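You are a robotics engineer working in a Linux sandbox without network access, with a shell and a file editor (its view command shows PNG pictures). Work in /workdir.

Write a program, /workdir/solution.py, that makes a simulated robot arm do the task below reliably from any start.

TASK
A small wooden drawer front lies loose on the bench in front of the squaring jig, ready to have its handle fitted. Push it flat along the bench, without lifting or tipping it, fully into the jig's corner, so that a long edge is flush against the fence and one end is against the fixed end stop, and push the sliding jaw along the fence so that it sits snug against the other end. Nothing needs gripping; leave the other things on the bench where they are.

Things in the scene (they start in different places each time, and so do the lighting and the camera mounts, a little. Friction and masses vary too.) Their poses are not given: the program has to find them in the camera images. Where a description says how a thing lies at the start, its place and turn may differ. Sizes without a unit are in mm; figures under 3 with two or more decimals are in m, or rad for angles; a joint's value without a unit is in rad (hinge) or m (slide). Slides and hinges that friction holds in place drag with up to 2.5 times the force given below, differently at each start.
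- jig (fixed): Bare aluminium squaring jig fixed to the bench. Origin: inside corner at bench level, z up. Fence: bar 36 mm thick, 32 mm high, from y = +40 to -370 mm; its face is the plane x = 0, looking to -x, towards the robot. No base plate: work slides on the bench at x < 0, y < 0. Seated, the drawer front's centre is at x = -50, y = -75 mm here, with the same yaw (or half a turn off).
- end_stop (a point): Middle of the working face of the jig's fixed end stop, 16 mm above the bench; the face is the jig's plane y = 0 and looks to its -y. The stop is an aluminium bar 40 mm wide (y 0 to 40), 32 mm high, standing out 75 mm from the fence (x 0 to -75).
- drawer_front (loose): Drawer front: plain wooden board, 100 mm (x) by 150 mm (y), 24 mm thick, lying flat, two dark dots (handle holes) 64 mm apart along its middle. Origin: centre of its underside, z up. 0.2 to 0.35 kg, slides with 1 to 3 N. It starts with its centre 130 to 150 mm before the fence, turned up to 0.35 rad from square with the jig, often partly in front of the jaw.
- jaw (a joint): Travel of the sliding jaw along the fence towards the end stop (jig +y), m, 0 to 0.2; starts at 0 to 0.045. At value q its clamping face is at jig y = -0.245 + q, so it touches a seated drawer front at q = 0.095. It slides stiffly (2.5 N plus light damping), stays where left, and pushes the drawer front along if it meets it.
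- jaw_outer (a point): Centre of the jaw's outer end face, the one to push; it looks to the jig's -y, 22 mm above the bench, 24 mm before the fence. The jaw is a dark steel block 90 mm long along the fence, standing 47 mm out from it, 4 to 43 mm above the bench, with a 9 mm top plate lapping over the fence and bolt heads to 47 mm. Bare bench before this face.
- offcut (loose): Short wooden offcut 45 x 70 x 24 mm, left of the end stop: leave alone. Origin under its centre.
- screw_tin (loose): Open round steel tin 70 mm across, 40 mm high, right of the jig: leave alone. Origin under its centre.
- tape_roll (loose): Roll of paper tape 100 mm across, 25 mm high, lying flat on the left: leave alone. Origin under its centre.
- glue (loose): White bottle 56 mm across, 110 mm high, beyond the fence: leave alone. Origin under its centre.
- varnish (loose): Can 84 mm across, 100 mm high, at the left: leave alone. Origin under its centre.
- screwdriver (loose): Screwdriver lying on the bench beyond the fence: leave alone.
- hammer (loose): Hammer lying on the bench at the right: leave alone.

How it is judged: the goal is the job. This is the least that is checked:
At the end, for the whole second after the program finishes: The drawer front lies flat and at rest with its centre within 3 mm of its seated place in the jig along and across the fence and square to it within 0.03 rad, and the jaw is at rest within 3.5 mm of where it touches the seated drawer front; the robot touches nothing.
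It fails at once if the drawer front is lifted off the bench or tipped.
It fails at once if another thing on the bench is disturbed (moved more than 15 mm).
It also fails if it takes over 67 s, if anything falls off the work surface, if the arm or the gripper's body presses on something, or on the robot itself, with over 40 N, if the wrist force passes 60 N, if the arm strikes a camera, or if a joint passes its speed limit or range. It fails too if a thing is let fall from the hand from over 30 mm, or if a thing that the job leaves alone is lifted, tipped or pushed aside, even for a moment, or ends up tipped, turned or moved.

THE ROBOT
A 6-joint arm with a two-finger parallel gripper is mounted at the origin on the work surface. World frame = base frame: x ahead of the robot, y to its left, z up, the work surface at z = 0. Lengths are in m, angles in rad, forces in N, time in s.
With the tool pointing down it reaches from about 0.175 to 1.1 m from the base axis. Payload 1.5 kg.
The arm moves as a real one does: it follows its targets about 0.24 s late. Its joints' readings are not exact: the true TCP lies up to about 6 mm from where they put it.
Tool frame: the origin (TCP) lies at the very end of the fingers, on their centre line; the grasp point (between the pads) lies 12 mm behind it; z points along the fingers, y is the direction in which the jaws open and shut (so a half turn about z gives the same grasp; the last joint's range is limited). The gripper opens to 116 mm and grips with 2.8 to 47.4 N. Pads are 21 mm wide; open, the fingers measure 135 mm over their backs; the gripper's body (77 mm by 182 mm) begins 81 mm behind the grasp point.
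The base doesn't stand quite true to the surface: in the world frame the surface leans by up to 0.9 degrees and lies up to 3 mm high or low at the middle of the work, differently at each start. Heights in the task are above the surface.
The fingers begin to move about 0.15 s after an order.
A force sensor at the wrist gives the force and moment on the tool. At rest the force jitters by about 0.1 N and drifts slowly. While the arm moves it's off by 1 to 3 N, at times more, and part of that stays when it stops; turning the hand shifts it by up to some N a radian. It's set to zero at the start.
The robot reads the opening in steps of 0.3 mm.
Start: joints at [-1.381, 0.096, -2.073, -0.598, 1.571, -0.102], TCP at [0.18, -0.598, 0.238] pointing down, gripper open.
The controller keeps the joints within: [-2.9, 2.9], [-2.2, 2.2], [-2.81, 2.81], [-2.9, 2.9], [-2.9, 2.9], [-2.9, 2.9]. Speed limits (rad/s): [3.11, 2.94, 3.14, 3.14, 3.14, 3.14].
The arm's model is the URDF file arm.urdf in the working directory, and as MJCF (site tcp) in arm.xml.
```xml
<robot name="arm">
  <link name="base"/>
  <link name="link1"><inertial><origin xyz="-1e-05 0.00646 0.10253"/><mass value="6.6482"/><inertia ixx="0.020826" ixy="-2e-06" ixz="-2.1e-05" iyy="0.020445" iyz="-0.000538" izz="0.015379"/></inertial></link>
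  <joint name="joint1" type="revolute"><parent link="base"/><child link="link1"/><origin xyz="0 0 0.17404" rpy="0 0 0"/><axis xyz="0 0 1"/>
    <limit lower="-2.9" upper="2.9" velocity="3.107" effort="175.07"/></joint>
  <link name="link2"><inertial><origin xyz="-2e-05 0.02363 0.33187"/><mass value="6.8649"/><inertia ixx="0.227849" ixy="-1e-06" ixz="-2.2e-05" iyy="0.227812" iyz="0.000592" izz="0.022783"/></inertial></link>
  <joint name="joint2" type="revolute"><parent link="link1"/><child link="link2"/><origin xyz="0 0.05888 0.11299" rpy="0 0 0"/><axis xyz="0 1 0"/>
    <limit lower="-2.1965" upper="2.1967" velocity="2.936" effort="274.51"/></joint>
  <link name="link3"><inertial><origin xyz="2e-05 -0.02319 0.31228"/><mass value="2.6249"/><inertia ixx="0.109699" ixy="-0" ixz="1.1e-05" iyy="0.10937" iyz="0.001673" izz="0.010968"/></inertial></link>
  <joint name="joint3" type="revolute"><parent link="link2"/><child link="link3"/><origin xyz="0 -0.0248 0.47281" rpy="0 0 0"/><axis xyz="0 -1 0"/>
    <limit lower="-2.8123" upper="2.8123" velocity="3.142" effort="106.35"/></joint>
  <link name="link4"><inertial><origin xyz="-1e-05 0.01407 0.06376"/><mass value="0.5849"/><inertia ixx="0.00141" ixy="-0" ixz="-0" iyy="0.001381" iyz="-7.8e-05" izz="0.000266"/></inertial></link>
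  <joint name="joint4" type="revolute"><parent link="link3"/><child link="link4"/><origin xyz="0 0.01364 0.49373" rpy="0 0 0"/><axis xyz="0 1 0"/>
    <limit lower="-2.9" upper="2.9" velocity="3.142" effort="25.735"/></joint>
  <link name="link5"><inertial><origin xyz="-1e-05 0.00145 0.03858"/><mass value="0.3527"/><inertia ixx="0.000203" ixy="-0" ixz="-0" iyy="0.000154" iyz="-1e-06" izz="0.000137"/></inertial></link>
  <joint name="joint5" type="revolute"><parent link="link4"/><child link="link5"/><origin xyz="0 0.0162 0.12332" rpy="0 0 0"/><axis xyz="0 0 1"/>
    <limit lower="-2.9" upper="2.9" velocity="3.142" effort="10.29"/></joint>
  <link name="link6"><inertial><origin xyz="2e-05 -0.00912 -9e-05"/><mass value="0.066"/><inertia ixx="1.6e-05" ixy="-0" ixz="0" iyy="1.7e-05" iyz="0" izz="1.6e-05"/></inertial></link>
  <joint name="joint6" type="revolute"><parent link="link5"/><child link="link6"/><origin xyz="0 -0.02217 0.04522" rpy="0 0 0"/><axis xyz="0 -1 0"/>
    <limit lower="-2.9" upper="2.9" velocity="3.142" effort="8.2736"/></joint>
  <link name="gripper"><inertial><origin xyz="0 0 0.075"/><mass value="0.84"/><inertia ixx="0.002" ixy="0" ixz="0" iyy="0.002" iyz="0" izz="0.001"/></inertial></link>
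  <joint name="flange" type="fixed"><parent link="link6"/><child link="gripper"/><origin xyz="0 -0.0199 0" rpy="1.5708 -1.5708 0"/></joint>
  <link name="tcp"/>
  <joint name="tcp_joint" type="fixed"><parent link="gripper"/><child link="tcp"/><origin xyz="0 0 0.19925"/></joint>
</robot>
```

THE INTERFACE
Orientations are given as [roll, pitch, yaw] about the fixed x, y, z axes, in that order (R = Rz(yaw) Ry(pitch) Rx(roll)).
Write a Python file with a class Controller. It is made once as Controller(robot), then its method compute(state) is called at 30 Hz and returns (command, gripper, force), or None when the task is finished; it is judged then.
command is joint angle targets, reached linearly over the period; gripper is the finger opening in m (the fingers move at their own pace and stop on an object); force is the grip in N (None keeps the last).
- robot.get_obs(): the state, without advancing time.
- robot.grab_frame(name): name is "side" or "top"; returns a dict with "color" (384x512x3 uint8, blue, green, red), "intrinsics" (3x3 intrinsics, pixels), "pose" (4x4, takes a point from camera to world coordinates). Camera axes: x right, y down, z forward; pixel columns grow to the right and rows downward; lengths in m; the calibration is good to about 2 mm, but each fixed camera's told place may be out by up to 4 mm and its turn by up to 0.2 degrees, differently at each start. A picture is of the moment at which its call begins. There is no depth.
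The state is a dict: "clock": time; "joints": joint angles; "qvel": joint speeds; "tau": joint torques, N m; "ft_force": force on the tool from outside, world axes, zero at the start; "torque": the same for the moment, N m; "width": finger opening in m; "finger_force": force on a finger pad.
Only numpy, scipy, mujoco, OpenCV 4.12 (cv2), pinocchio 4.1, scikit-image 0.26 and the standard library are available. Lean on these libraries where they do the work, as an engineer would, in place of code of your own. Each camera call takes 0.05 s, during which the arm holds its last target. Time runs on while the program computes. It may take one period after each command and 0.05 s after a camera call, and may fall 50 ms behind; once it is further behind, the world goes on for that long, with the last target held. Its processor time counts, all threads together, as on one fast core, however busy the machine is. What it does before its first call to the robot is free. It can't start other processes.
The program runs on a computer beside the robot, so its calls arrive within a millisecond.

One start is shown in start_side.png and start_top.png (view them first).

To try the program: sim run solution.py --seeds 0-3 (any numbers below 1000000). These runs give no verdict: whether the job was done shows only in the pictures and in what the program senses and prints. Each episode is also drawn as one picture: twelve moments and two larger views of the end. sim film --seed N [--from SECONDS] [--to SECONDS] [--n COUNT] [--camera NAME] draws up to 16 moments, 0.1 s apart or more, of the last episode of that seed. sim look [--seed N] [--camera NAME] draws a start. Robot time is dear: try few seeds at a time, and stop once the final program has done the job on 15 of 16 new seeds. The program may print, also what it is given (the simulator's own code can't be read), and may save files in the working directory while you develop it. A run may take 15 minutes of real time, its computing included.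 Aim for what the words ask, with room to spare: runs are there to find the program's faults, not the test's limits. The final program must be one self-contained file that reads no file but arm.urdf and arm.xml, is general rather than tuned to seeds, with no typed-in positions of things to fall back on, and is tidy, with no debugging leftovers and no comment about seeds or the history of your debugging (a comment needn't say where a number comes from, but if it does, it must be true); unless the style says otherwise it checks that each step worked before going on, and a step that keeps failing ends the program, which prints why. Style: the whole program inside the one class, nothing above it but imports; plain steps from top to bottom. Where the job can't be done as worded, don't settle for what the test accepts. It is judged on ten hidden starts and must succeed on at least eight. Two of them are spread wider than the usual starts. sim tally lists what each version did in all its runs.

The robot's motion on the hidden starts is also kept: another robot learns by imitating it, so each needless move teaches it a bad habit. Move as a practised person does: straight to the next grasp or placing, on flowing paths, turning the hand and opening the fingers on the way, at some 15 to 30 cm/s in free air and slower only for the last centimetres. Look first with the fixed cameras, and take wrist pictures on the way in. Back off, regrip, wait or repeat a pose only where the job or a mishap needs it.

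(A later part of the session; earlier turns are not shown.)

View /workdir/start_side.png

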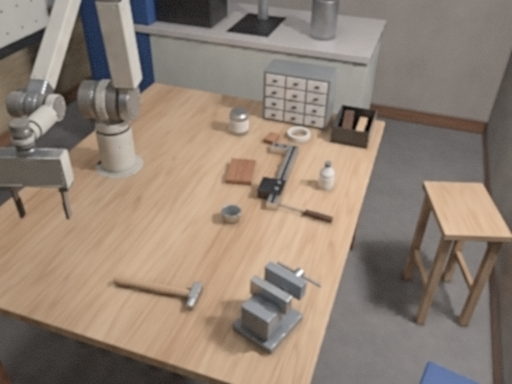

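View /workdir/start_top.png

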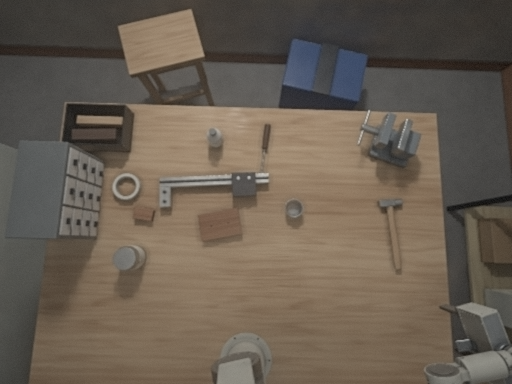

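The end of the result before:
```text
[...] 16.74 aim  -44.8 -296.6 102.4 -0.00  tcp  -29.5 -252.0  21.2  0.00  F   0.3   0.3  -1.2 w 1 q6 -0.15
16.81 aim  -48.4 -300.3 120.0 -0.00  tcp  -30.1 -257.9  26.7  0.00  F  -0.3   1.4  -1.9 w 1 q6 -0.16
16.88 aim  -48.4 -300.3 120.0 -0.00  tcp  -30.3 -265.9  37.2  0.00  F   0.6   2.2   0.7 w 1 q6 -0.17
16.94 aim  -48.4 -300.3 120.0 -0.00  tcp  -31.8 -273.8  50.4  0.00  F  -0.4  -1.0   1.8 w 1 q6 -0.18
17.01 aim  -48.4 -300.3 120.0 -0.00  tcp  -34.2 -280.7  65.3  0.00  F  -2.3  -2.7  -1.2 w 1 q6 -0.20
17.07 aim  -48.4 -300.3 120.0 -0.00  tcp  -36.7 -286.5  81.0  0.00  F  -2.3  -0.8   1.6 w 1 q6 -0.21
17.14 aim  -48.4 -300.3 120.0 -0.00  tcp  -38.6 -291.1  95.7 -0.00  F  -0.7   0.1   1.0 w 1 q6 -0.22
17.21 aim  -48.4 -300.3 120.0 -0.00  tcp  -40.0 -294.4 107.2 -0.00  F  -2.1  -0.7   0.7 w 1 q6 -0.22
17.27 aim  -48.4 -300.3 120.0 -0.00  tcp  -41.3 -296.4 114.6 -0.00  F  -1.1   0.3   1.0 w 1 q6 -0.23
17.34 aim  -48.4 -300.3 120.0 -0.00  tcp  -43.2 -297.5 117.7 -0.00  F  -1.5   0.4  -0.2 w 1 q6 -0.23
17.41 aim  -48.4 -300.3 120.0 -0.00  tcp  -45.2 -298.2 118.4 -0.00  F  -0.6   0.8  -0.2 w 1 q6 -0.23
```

```bash
cd /workdir; cat > fr.py <<'E'
import pickle,sys,numpy as np,cv2
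rows=[]
for nm in sys.argv[1:]:
  L,F,j=pickle.load(open(f'log/{nm}.pkl','rb'))
  for cam in ('top','side'):
    ims=[]
    for n,t,f in F[1:]:
        if n!=cam: continue
        c=(np.r_[j[0]-.07,j[1]-.15,.05]-f['pose'][:3,3])@f['pose'][:3,:3]@f['intrinsics'].T; u,v=(c[:2]/c[2]).astype(int)
        ims.append(cv2.resize(f['color'][v-60:v+60,u-65:u+65],None,fx=3,fy=3,interpolation=cv2.INTER_CUBIC))
    if ims: rows.append(np.hstack(ims))
w=max(r.shape[1] for r in rows)
cv2.imwrite('/tmp/a.png',np.vstack([np.pad(r,((0,0),(0,w-r.shape[1]),(0,0))) for r in rows]))
E
python fr.py 0.5866
```

View /tmp/a.png

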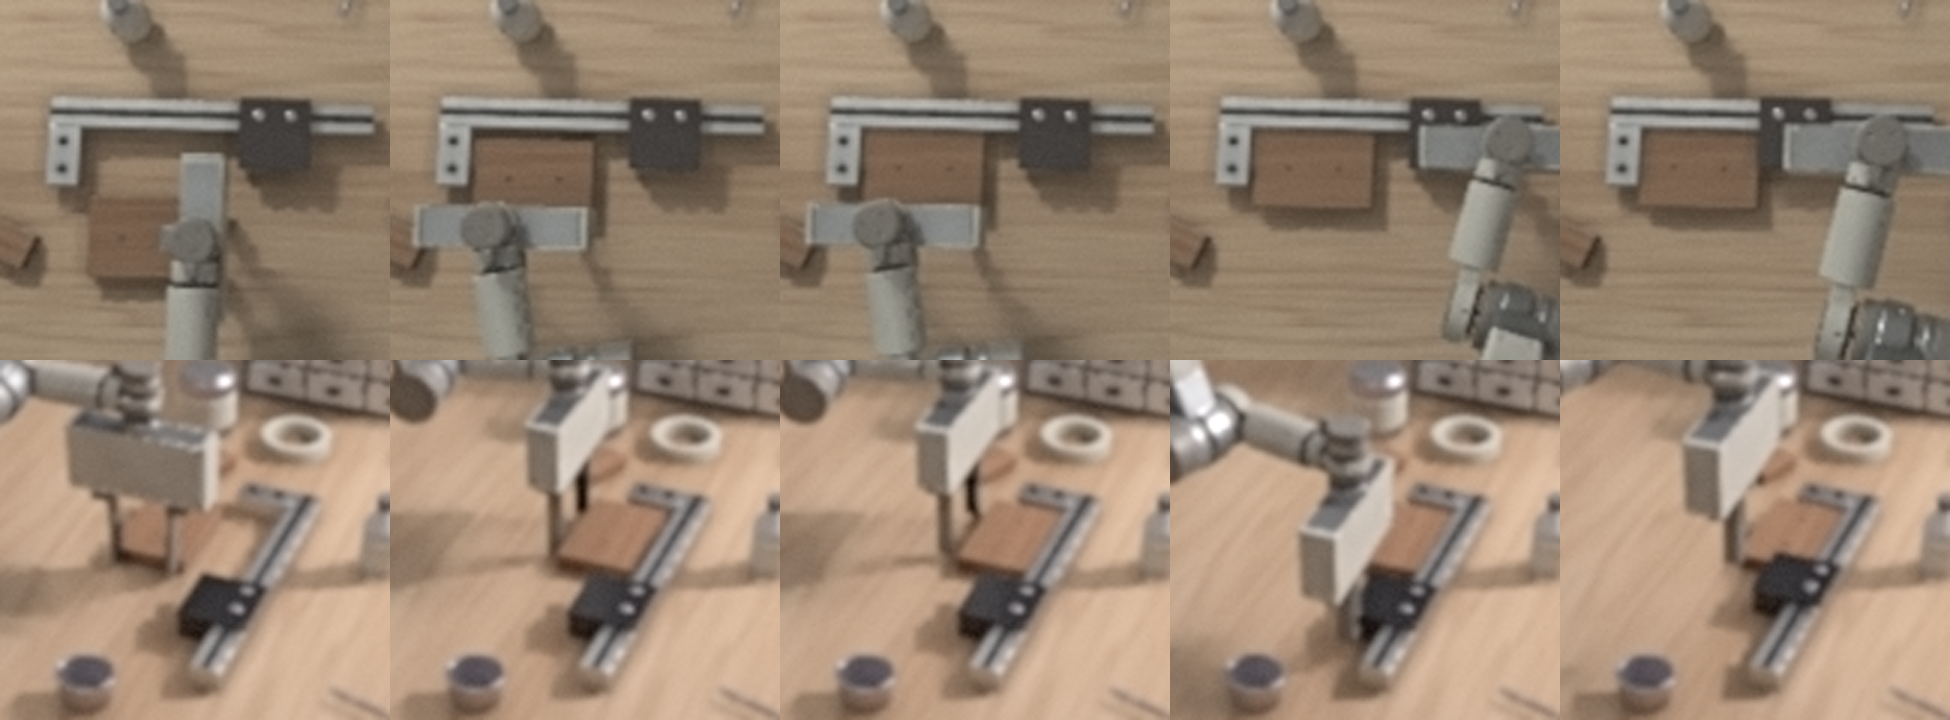

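```bash
cd /workdir; cat > solution.py <<'E'
import collections
import itertools

import cv2
import mujoco
import numpy as np
from scipy.interpolate import BPoly
from scipy.optimize import least_squares
from scipy.spatial.transform import Rotation
from scipy.special import ndtr


class Controller:
    """Pushes the drawer front (the board) into the jig's corner and closes the jaw on it.

    Two spread fingers steer the board; the top camera guides it and the wrist force ends
    the pushes. Board poses are (x, y, yaw) and hand poses (x, y, z, yaw), in the jig's frame.
    """

    RATE = 30
    ATTEMPTS = 3

    # Shapes as (x range, y range, heights). Only the tops of the metal parts are modelled,
    # because their sides take on the colour of the bench.
    FENCE = ((0.0, 0.036), (-0.370, 0.040), (0.032,))
    STOP = ((-0.075, 0.0), (0.0, 0.040), (0.032,))
    JAW = ((-0.047, 0.036), (-0.335, -0.245), (0.043,))
    BOARD = ((-0.050, 0.050), (-0.075, 0.075), (0.024, 0.0))
    SEAT = np.array([-0.050, -0.075, 0.0])
    JAW_SNUG = 0.095

    # Where the TCP is when the fingers touch each thing that they push.
    END_REACH = 0.075 + 0.0105      # from the board's centre, with half a pad's width
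    EDGE_REACH = 0.050 + 0.0105
    JAW_REACH = 0.335 + 0.0095      # from the jig's corner, with a finger's thickness
    PUSH_HEIGHT = 0.0125

    HAND_ERROR = 0.013              # allowed between the camera's and the arm's idea of a place
    STANDOFF = 0.026                # the fingers come down this far from a face
    CURVATURE = 9.0                 # rad per m that a pushed board is steered
    MAX_SLANT = 0.45                # sideways per forward travel of a pushed board
    FAST, LANDING, PUSH, CREEP = 0.28, 0.14, 0.08, 0.014    # m/s
    TURN_SPEED = 1.8                # rad/s
    COLLISION_FORCE = 35.0

    def __init__(self, robot):
        self.robot = robot
        self.model = mujoco.MjModel.from_xml_path("arm.xml")
        self.data = mujoco.MjData(self.model)
        self.blend = np.hanning(11)[1:-1]
        self.forces = collections.deque(maxlen=8)
        self.steps = self.job()

    def compute(self, state):
        self.state = state
        self.forces.append(state["ft_force"])
        try:
            next(self.steps)
        except StopIteration:
            return None
        self.aims.append(self.aim)
        self.joints = self.solve_joints(np.average(self.aims, axis=0, weights=self.blend))
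        return self.joints, self.opening, 30.0

    # The job. Steps are generators that yield once per period and raise RuntimeError on failure.

    def job(self):
        self.joints, self.opening, self.jig = np.array(self.state["joints"]), self.state["width"], None
        for attempt in range(1, self.ATTEMPTS + 1):
            try:
                board, jaw = self.survey()
                if self.too_far_along(board):
                    board = yield from self.push_along_fence(board)
                if not self.seated(board):
                    yield from self.push_into_corner(board)
                yield from self.close_jaw(jaw)
                self.check_board()
                print("Done: the drawer front is seated and the jaw is snug.")
                return
            except RuntimeError as fault:
                print(f"Attempt {attempt} failed: {fault}.")
            if self.jig is not None:
                yield from self.withdraw()
        print("Giving up: the job kept failing for the reasons above.")

    def survey(self):
        """Find the jig, the board and the jaw's travel."""
        frame = self.robot.grab_frame("top")
        jig, jaw = self.find_jig(frame)
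        self.jig = jig
        self.halt()
        redness = np.clip(self.colours(frame)[1], -0.03, 0.1)
        rough = self.search(frame, redness, [self.BOARD], jig[2] + np.arange(-1.5, 1.6, 0.1))
        return self.find_board(frame, np.r_[self.unplace(jig, rough[:2]), rough[2] - jig[2]]), jaw

    def too_far_along(self, board):
        """Whether the corner lies too far to the side for a push on the long edge alone."""
        ahead, aside, _ = self.SEAT - self.squared(board, 0)
        return board[0] < self.SEAT[0] - 0.06 and aside > self.MAX_SLANT * ahead

    def push_along_fence(self, board):
        """Push the board's end until it is past the jaw and just short of the end stop's line."""
        travel = max(self.SEAT[1] - 0.017 - board[1], 0.010)
        turned = self.squared(board, 1, travel)
        goal = np.array([turned[0], board[1] + travel, turned[2]])
        # Pushing off centre helps the turn and keeps the fingers away from the jaw.
        hold = (np.clip(-0.035 * board[2], -0.012, 0.012), -self.END_REACH)
        touch, *path = (self.hand(pose, hold, -np.pi / 2) for pose in (board, turned, goal))
        self.opening = 0.050
        yield from self.hop(touch - (0, self.STANDOFF, 0, 0), 0.13)
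        for pose in (touch, *path):
            yield from self.go([pose], self.PUSH)
        yield from self.go([self.aim - (0, 0.020, 0, 0)], self.PUSH / 2)
        return self.find_board(self.robot.grab_frame("top"), goal)

    def push_into_corner(self, board):
        """Push the board's long edge, slanting towards the end stop, until the fence is felt."""
        # A hair's gap keeps the board from jamming on the end stop; the jaw takes it up.
        goal = self.SEAT - (0, 0.0015, 0)
        hold, doubt = (-self.EDGE_REACH, 0), self.HAND_ERROR
        self.opening = 0.090
        yield from self.hop(self.hand(board, (hold[0] - self.STANDOFF, 0)), 0.08)
        if board[0] < self.SEAT[0] - 0.06:
            turned = self.squared(board, 0)
            turned[1] = min(turned[1], goal[1] - 0.008)
            near = goal - (0.024, max(0.003, 0.024 * (goal[1] - turned[1]) / (goal[0] - turned[0])), 0)
            for pose in (board, turned, near):
                yield from self.go([self.hand(pose, hold)], self.PUSH)
            # Seeing how the board sits on the fingers cancels the error between camera and arm.
            tcp = self.tcp()
            pushed = np.r_[self.place(tcp[[0, 1, 3]], (self.EDGE_REACH, 0)), tcp[3]]
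            board = self.find_board(self.robot.grab_frame("top"), pushed)
            hold, doubt = self.unplace(board, tcp[:2]), 0.005
        yield from self.press(self.hand(goal, hold), 0, doubt, self.mean_force(), 8.0, "the fence")
        yield from self.go([self.aim - (0.015, 0, 0, 0)], self.PUSH)

    def close_jaw(self, jaw):
        """Push the jaw with the shut fingers until it is felt to clamp the board."""
        snug = np.array([-0.032, self.JAW_SNUG - self.JAW_REACH, 0.021, 0.0])
        self.opening = 0.0
        yield from self.hop(snug - (0, self.JAW_SNUG - jaw + self.STANDOFF + 0.004, 0, 0), 0.13)
        yield from self.press(snug, 1, self.HAND_ERROR, self.mean_force(), 15.0, "the jaw's clamping")
        away = self.aim - (0, 0.05, 0, 0)
        yield from self.go([away, self.raised(away, 0.10)], self.FAST)
        yield from self.settle()

    def check_board(self):
        board = self.find_board(self.robot.grab_frame("top"), self.SEAT)
        if not self.seated(board):
            raise RuntimeError(f"the drawer front is off its seat by {np.round(board - self.SEAT, 4)}")

    def seated(self, board):
        return np.all(np.abs(board - self.SEAT) < (0.0025, 0.0025, 0.025))

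    def withdraw(self):
        """After a fault, ease off whatever is touched and clear the camera's view of the jig."""
        force = self.force()
        ease = self.aim + np.r_[0.012 * force[:2] / max(np.linalg.norm(force[:2]), 5.0), 0, 0]
        clear = np.array([-0.28, self.aim[1], 0.12, self.aim[3]])
        yield from self.go([ease], self.PUSH, guarded=False)
        yield from self.go([self.raised(ease, 0.14), clear], self.FAST, guarded=False)
        yield from self.settle()

    # Pushing geometry.

    def squared(self, board, axis, travel=np.inf):
        """The board's pose after it is steered towards square while it advances along a jig axis."""
        length = min(abs(board[2]) / self.CURVATURE, travel)
        turn = -np.sign(board[2]) * self.CURVATURE * length
        return board + np.r_[self.place((0, 0, board[2] + turn / 2), length * np.eye(2)[axis]), turn]

    def hand(self, board, hold, heading=0.0):
        """The hand's pose with the TCP at the point `hold` of the board's frame."""
        return np.r_[self.place(board, hold), self.PUSH_HEIGHT, board[2] + heading]

    @staticmethod
    def raised(pose, height):
        return np.r_[pose[:2], height, pose[3]]

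    @staticmethod
    def place(pose, points):
        """Take points from the frame at (x, y, yaw) to its parent frame."""
        c, s = np.cos(pose[2]), np.sin(pose[2])
        points = np.array(points, float)
        points[..., :2] = points[..., :2] @ np.array([[c, s], [-s, c]]) + pose[:2]
        return points

    def unplace(self, pose, point):
        return self.place((0, 0, -pose[2]), np.r_[point[:2] - pose[:2], point[2:]])

    # Motion. Steps move self.aim; compute() averages the latest aims, so that moves flow together.

    def go(self, controls, speed, until=None, guarded=True):
        """Follow a Bezier curve from the present aim. Returns whether `until` ended the move."""
        curve = BPoly(np.array([self.aim, *controls])[:, None], [0, 1])
        knots = np.linspace(0, 1, 100)
        moves = np.diff(curve(knots), axis=0)
        spans = np.maximum(np.linalg.norm(moves[:, :3], axis=1) / speed, np.abs(moves[:, 3]) / self.TURN_SPEED)
        times = np.r_[0, np.cumsum(spans)]
        for time in np.linspace(0, times[-1], round(times[-1] * self.RATE) + 1)[1:]:
            self.aim = curve(np.interp(time, times, knots))
            yield
            if guarded and np.linalg.norm(self.force()) > self.COLLISION_FORCE:
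                self.halt()
                raise RuntimeError(f"the hand was blocked at {np.round(self.aim[:3], 3)} in the jig's frame")
            if until and until():
                self.halt()
                return True
        return False

    def hop(self, goal, height):
        """Arc through free air and come straight down on the goal."""
        rise = self.raised(self.aim, max(height, self.aim[2]))
        yield from self.go([rise, self.raised(goal, height), self.raised(goal, goal[2] + 0.03)], self.FAST)
        yield from self.go([goal], self.LANDING)

    def press(self, goal, axis, doubt, zero, force, name):
        """Push along a jig axis until `force` is felt, which must happen within `doubt` of the goal."""
        step = np.eye(4)[axis]
        yield from self.go([goal - doubt * step], self.PUSH)
        # The aim runs on past the goal because the arm lags behind it and gives under load.
        felt = yield from self.go([goal + (doubt + 0.012) * step], self.CREEP,
                                  until=lambda: zero[axis] - self.force()[axis] > force)
        if not felt or abs(self.aim[axis] - goal[axis]) > doubt + 0.002:
            self.halt()
            raise RuntimeError(f"{name} was not felt where it should be")

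    def settle(self):
        """Let the arm catch up with the aim."""
        for _ in range(self.RATE):
            if np.linalg.norm((self.tcp() - self.aim)[:3]) < 0.008:
                return
            yield

    def halt(self):
        self.aim = self.tcp()
        self.aims = collections.deque([self.aim] * len(self.blend), len(self.blend))

    def force(self):
        return self.place((0, 0, -self.jig[2]), self.forces[-1])

    def mean_force(self):
        return self.place((0, 0, -self.jig[2]), np.mean(self.forces, axis=0))

    def tcp(self):
        position, axes = self.forward(self.state["joints"])
        return np.r_[self.unplace(self.jig, position), np.arctan2(axes[1, 0], axes[0, 0]) - self.jig[2]]

    def forward(self, joints):
        self.data.qpos[:] = joints
        mujoco.mj_kinematics(self.model, self.data)
        site = self.data.site("tcp")
        return site.xpos.copy(), site.xmat.reshape(3, 3).copy()

    def solve_joints(self, pose):
        """Newton steps from the last joint targets to a hand pose with the tool pointing down."""
        goal = self.place(self.jig, pose[:3])
        goal_axes = Rotation.from_euler("xyz", [np.pi, 0, pose[3] + self.jig[2]]).as_matrix()
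        joints, jacobian = self.joints.copy(), np.zeros((6, 6))
        for _ in range(3):
            position, axes = self.forward(joints)
            mujoco.mj_comPos(self.model, self.data)
            mujoco.mj_jacSite(self.model, self.data, jacobian[:3], jacobian[3:], self.model.site("tcp").id)
            error = np.r_[goal - position, Rotation.from_matrix(goal_axes @ axes.T).as_rotvec()]
            joints += np.linalg.solve(jacobian, error)
        return joints

    # Vision. A template search gives a rough pose and a silhouette fit refines it.

    def find_jig(self, frame):
        """The jig's pose in the world, and the jaw's travel."""
        greyness = np.clip(self.colours(frame)[0], 0, 0.35)
        jig = self.search(frame, greyness, [self.FENCE, self.STOP], np.arange(-0.7, 0.71, 0.05))
        travels = np.arange(0, 0.2, 0.005)
        y, travel = np.meshgrid(np.linspace(*self.JAW[1], 19), travels)
        overhang = np.dstack([np.full_like(y, self.JAW[0][0] / 2), y + travel, np.full_like(y, self.JAW[2][0])])
        jaw = travels[self.sample(frame, greyness, self.place(jig, overhang)).mean(axis=1).argmax()]

        def outlines(p):
            parts = (self.FENCE, 0), (self.STOP, 0), (self.JAW, p[3])
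            return [self.outline(frame, p, shape, slide) for shape, slide in parts]

        found, quality = self.fit(greyness, outlines, np.r_[jig, jaw])
        if quality < 0.7:
            raise RuntimeError("the jig was not found in the top picture")
        return found[:3], found[3]

    def find_board(self, frame, expected):
        """The board's pose, fitted near the expected one where the arm and the jig don't hide it."""
        greyness, redness = self.colours(frame)
        hidden = cv2.dilate(np.uint8(cv2.blur(greyness, (3, 3)) > 0.2), np.ones((3, 3), np.uint8)) > 0

        def outlines(p):
            return [self.outline(frame, np.r_[self.place(self.jig, p[:2]), p[2] + self.jig[2]], self.BOARD)]

        board, quality = self.fit(redness, outlines, expected, ~hidden)
        if quality < 0.5 or np.linalg.norm((board - expected)[:2]) > 0.025:
            raise RuntimeError("the drawer front was not seen where it should be")
        return board

    @staticmethod
    def colours(frame):
        """How much greyer and how much redder than the bench each pixel is, whatever its shade."""
        blue, green, red = cv2.split(np.log(frame["color"].astype(np.float32) + 4))
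        greyness = blue - red
        redness = red - green + 0.45 * greyness
        middle = tuple(slice(size // 4, 3 * size // 4) for size in red.shape)
        return greyness - np.median(greyness[middle]), redness - np.median(redness[middle])

    def search(self, frame, feature, shapes, yaws):
        """The world pose at which the shapes best match a plan view of the bench before the robot."""
        cell, margin = 0.005, 0.025
        x, y = np.meshgrid(np.arange(0.2, 1.0, cell), np.arange(-0.55, 0.55, cell))
        plan = self.sample(frame, feature, np.dstack([x, y, np.full_like(x, shapes[0][2][0])]))
        rectangles = np.array([list(itertools.product(*shape[:2])) for shape in shapes])[:, [0, 1, 3, 2]]
        matches = []
        for yaw in yaws:
            corners = self.place((0, 0, yaw), rectangles)
            low, high = corners.min(axis=(0, 1)) - margin, corners.max(axis=(0, 1)) + margin
            template = np.zeros(((high - low) / cell).astype(int)[::-1], np.float32)
            for polygon in corners:
                cv2.fillConvexPoly(template, np.int32((polygon - low) / cell * 16), 1.0, shift=4)
            _, score, _, (i, j) = cv2.minMaxLoc(cv2.matchTemplate(plan, template, cv2.TM_CCOEFF_NORMED))
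            matches.append((score, x[j, i] - low[0], y[j, i] - low[1], yaw))
        return np.array(max(matches)[1:])

    def fit(self, feature, outlines, guess, visible=True):
        """Fit a blurred silhouette to a feature image. Also returns the share of variance explained."""
        region = np.zeros(feature.shape, np.uint8)
        for polygon in outlines(guess):
            cv2.fillConvexPoly(region, np.int32(polygon), 1)
        rows, columns = np.nonzero((cv2.dilate(region, np.ones((15, 15), np.uint8)) > 0) & visible)
        if len(rows) < 200:
            return guess, 0.0
        pixels, seen = np.c_[columns, rows], feature[rows, columns]

        def residuals(p):
            cover = np.max([self.cover(polygon, pixels) for polygon in outlines(p)], axis=0)
            basis = np.c_[np.ones_like(cover), cover]
            return basis @ np.linalg.lstsq(basis, seen, rcond=None)[0] - seen

        result = least_squares(residuals, guess, x_scale=0.01, max_nfev=12, xtol=1e-4)
        return result.x, 1 - np.var(result.fun) / np.var(seen)

    @staticmethod
    def cover(polygon, pixels):
        """How much of each pixel a convex polygon covers, given the lens's blur."""
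        edges = np.roll(polygon, -1, axis=0) - polygon
        normals = edges[:, ::-1] * (1, -1) / np.linalg.norm(edges, axis=1, keepdims=True)
        outside = (pixels @ normals.T - (polygon * normals).sum(axis=1)).max(axis=1)
        return ndtr(-outside / 0.9)

    def outline(self, frame, pose, shape, slide=0.0):
        """A shape's outline in the picture, as a convex polygon."""
        corners = np.array(list(itertools.product(*shape))) + (0, slide, 0)
        pixels = self.project(frame, self.place(pose, corners))
        return pixels[cv2.convexHull(np.float32(pixels), returnPoints=False)[:, 0]]

    def sample(self, frame, feature, points):
        return cv2.remap(feature, np.float32(self.project(frame, points)), None, cv2.INTER_LINEAR)

    @staticmethod
    def project(frame, points):
        pose = frame["pose"]
        rays = (points - pose[:3, 3]) @ pose[:3, :3] @ frame["intrinsics"].T
        return rays[..., :2] / rays[..., 2:]
E
cat > tv.py <<'E'
import pickle,time,numpy as np
from solution import Controller
class R: pass
for k in range(24):
    d=pickle.load(open(f'data/{k}.pkl','rb')); o=[]
    for f in d['top']:
        r=R(); r.grab_frame=lambda n:f
        c=Controller(r); c.state=d['st']; t=time.process_time(); b,j=c.survey(); o.append(np.r_[b,j])
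    print(k,c.jig.round(3),(o[0]*1e3).round(1),((o[0]-o[1])*1e3).round(1),c.too_far_along(b),round(time.process_time()-t,2))
L,F,c.jig=pickle.load(open('log/0.5866.pkl','rb'))
for (n,t,f),g in zip([x for x in F[1:] if x[0]=='top'],[(-.138,-.09,0),(-.064,-.081,0),c.SEAT,c.SEAT,c.SEAT]):
    for e in (0,.009,-.009):
        t0=time.process_time(); print(round(t,1),(c.find_board(f,np.array(g)+e)*1e3).round(1),round(time.process_time()-t0,3))
E
python tv.py
```

```text
0 [ 0.624  0.167 -0.12 ] [-132.9 -129.8   16.6   36.2] [ -0.3  -0.1 -17.4   0. ] True 0.2
1 [ 0.683  0.104 -0.006] [-148.5 -120.7  223.4   28.3] [-0.2  0.3  4.3 -0.2] True 0.41
2 [0.675 0.183 0.037] [-138.9 -141.2  166.     6.5] [ 0.4 -0.  -5.1  0.3] True 0.41
3 [ 0.675  0.233 -0.096] [-135.2 -171.3 -144.1   27. ] [ 0.3  0.1 -3.9  0.1] True 0.43
4 [ 0.655  0.122 -0.101] [-140.4 -109.2  254.3   28.8] [ 0.4  0.3 -8.2  0. ] True 0.57
5 [ 0.62   0.132 -0.044] [-142.7 -149.  -321.1    4.1] [ 0.1 -0.4 -0.7 -0. ] True 0.48
6 [ 0.568  0.204 -0.059] [-131.6 -190.6  212.5   13.3] [ 0.1  0.2 -8.1 -0.1] True 0.17
7 [ 0.686  0.119 -0.064] [-145.7 -156.9  -24.2    7.8] [-0.   0.1 -8.5 -0.1] True 0.19
8 [ 0.587  0.226 -0.018] [-135.9 -121.6  132.9   45.3] [ -0.2   1.  -15.1   0. ] True 0.17
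9 [ 0.655  0.14  -0.083] [-139.6 -125.8 -290.    11.7] [-0.2  0.4  6.   0. ] True 0.16
10 [ 0.624  0.285 -0.107] [-131.5 -181.7  302.2    8.3] [-0.1  0.2 -1.4 -0.1] True 0.18
11 [ 0.626  0.051 -0.084] [-146.2 -121.1  -44.7   24.3] [-0.  -0.2  5.2 -0.1] True 0.18
12 [ 0.555  0.296 -0.073] [-142.9 -123.2  273.1   16. ] [ 0.5 -0.6 -7.2 -0.1] True 0.17
13 [ 0.672  0.194 -0.047] [-131.4 -127.6  278.5    3.6] [-0.6 -0.5 -6.5 -0.1] True 0.17
14 [ 0.608  0.197 -0.076] [-134.8 -133.1   51.3   44.5] [ 0.2 -0.1  0.4 -0.2] True 0.16
15 [ 0.616  0.242 -0.108] [-146.1 -117.6  -16.9   25.3] [-0.3  0.5  6.7  0.1] True 0.21
16 [ 0.686  0.055 -0.026] [-148.4 -101.7 -309.5   28.5] [-0.2 -0.4  7.9 -0. ] True 0.16
17 [ 0.603  0.164 -0.024] [-141.7 -147.6  165.4   12. ] [ 0.2 -0.4 -7.6  0.8] True 0.19
18 [ 0.567  0.285 -0.096] [-137.2 -125.1  -13.3   42.5] [ 0.2 -0.1 -6.3  0. ] True 0.18
19 [ 0.65   0.159 -0.101] [-135.4 -111.1 -134.9   14.9] [-0.  -0.1 -5.4  0.2] True 0.21
20 [0.564 0.238 0.027] [-148.6 -178.8  137.    19.2] [-0.1  0.  -0.  -0. ] True 0.23
21 [ 0.697  0.16  -0.096] [-129.3 -146.9  321.3   28.3] [-0.1  0.9 16.7 -0.1] True 0.26
22 [ 0.644  0.255 -0.09 ] [-132.5 -169.3  151.2   29.9] [-0.  -0.1  1.9  0.1] True 0.28
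23 [0.657 0.171 0.055] [-129.4 -103.9 -322.1   22.7] [-0.4 -0.1 -9.2 -0. ] True 0.26
4.3 [-135.6  -88.2   30.4] 0.113
4.3 [-135.6  -88.6   29.6] 0.033
4.3 [-135.5  -88.    38.7] 0.038
7.6 [-60.4 -77.9  -1.8] 0.027
7.6 [-60.6 -77.7 -11.3] 0.029
7.6 [-60.4 -78.   -2.2] 0.028
10.8 [-39.8 -79.8 -12.6] 0.033
10.8 [-39.6 -79.8 -12.5] 0.03
10.8 [-39.9 -79.8 -12.6] 0.034
12.7 [-50.5 -79.1 -15.8] 0.029
12.7 [-50.3 -79.  -16.2] 0.033
12.7 [-50.6 -79.1 -15.6] 0.037
17.4 [-50.8 -77.1  -8.9] 0.028
17.4 [-50.6 -77.1  -9.5] 0.036
17.4 [-51.  -77.1  -8.2] 0.039
```

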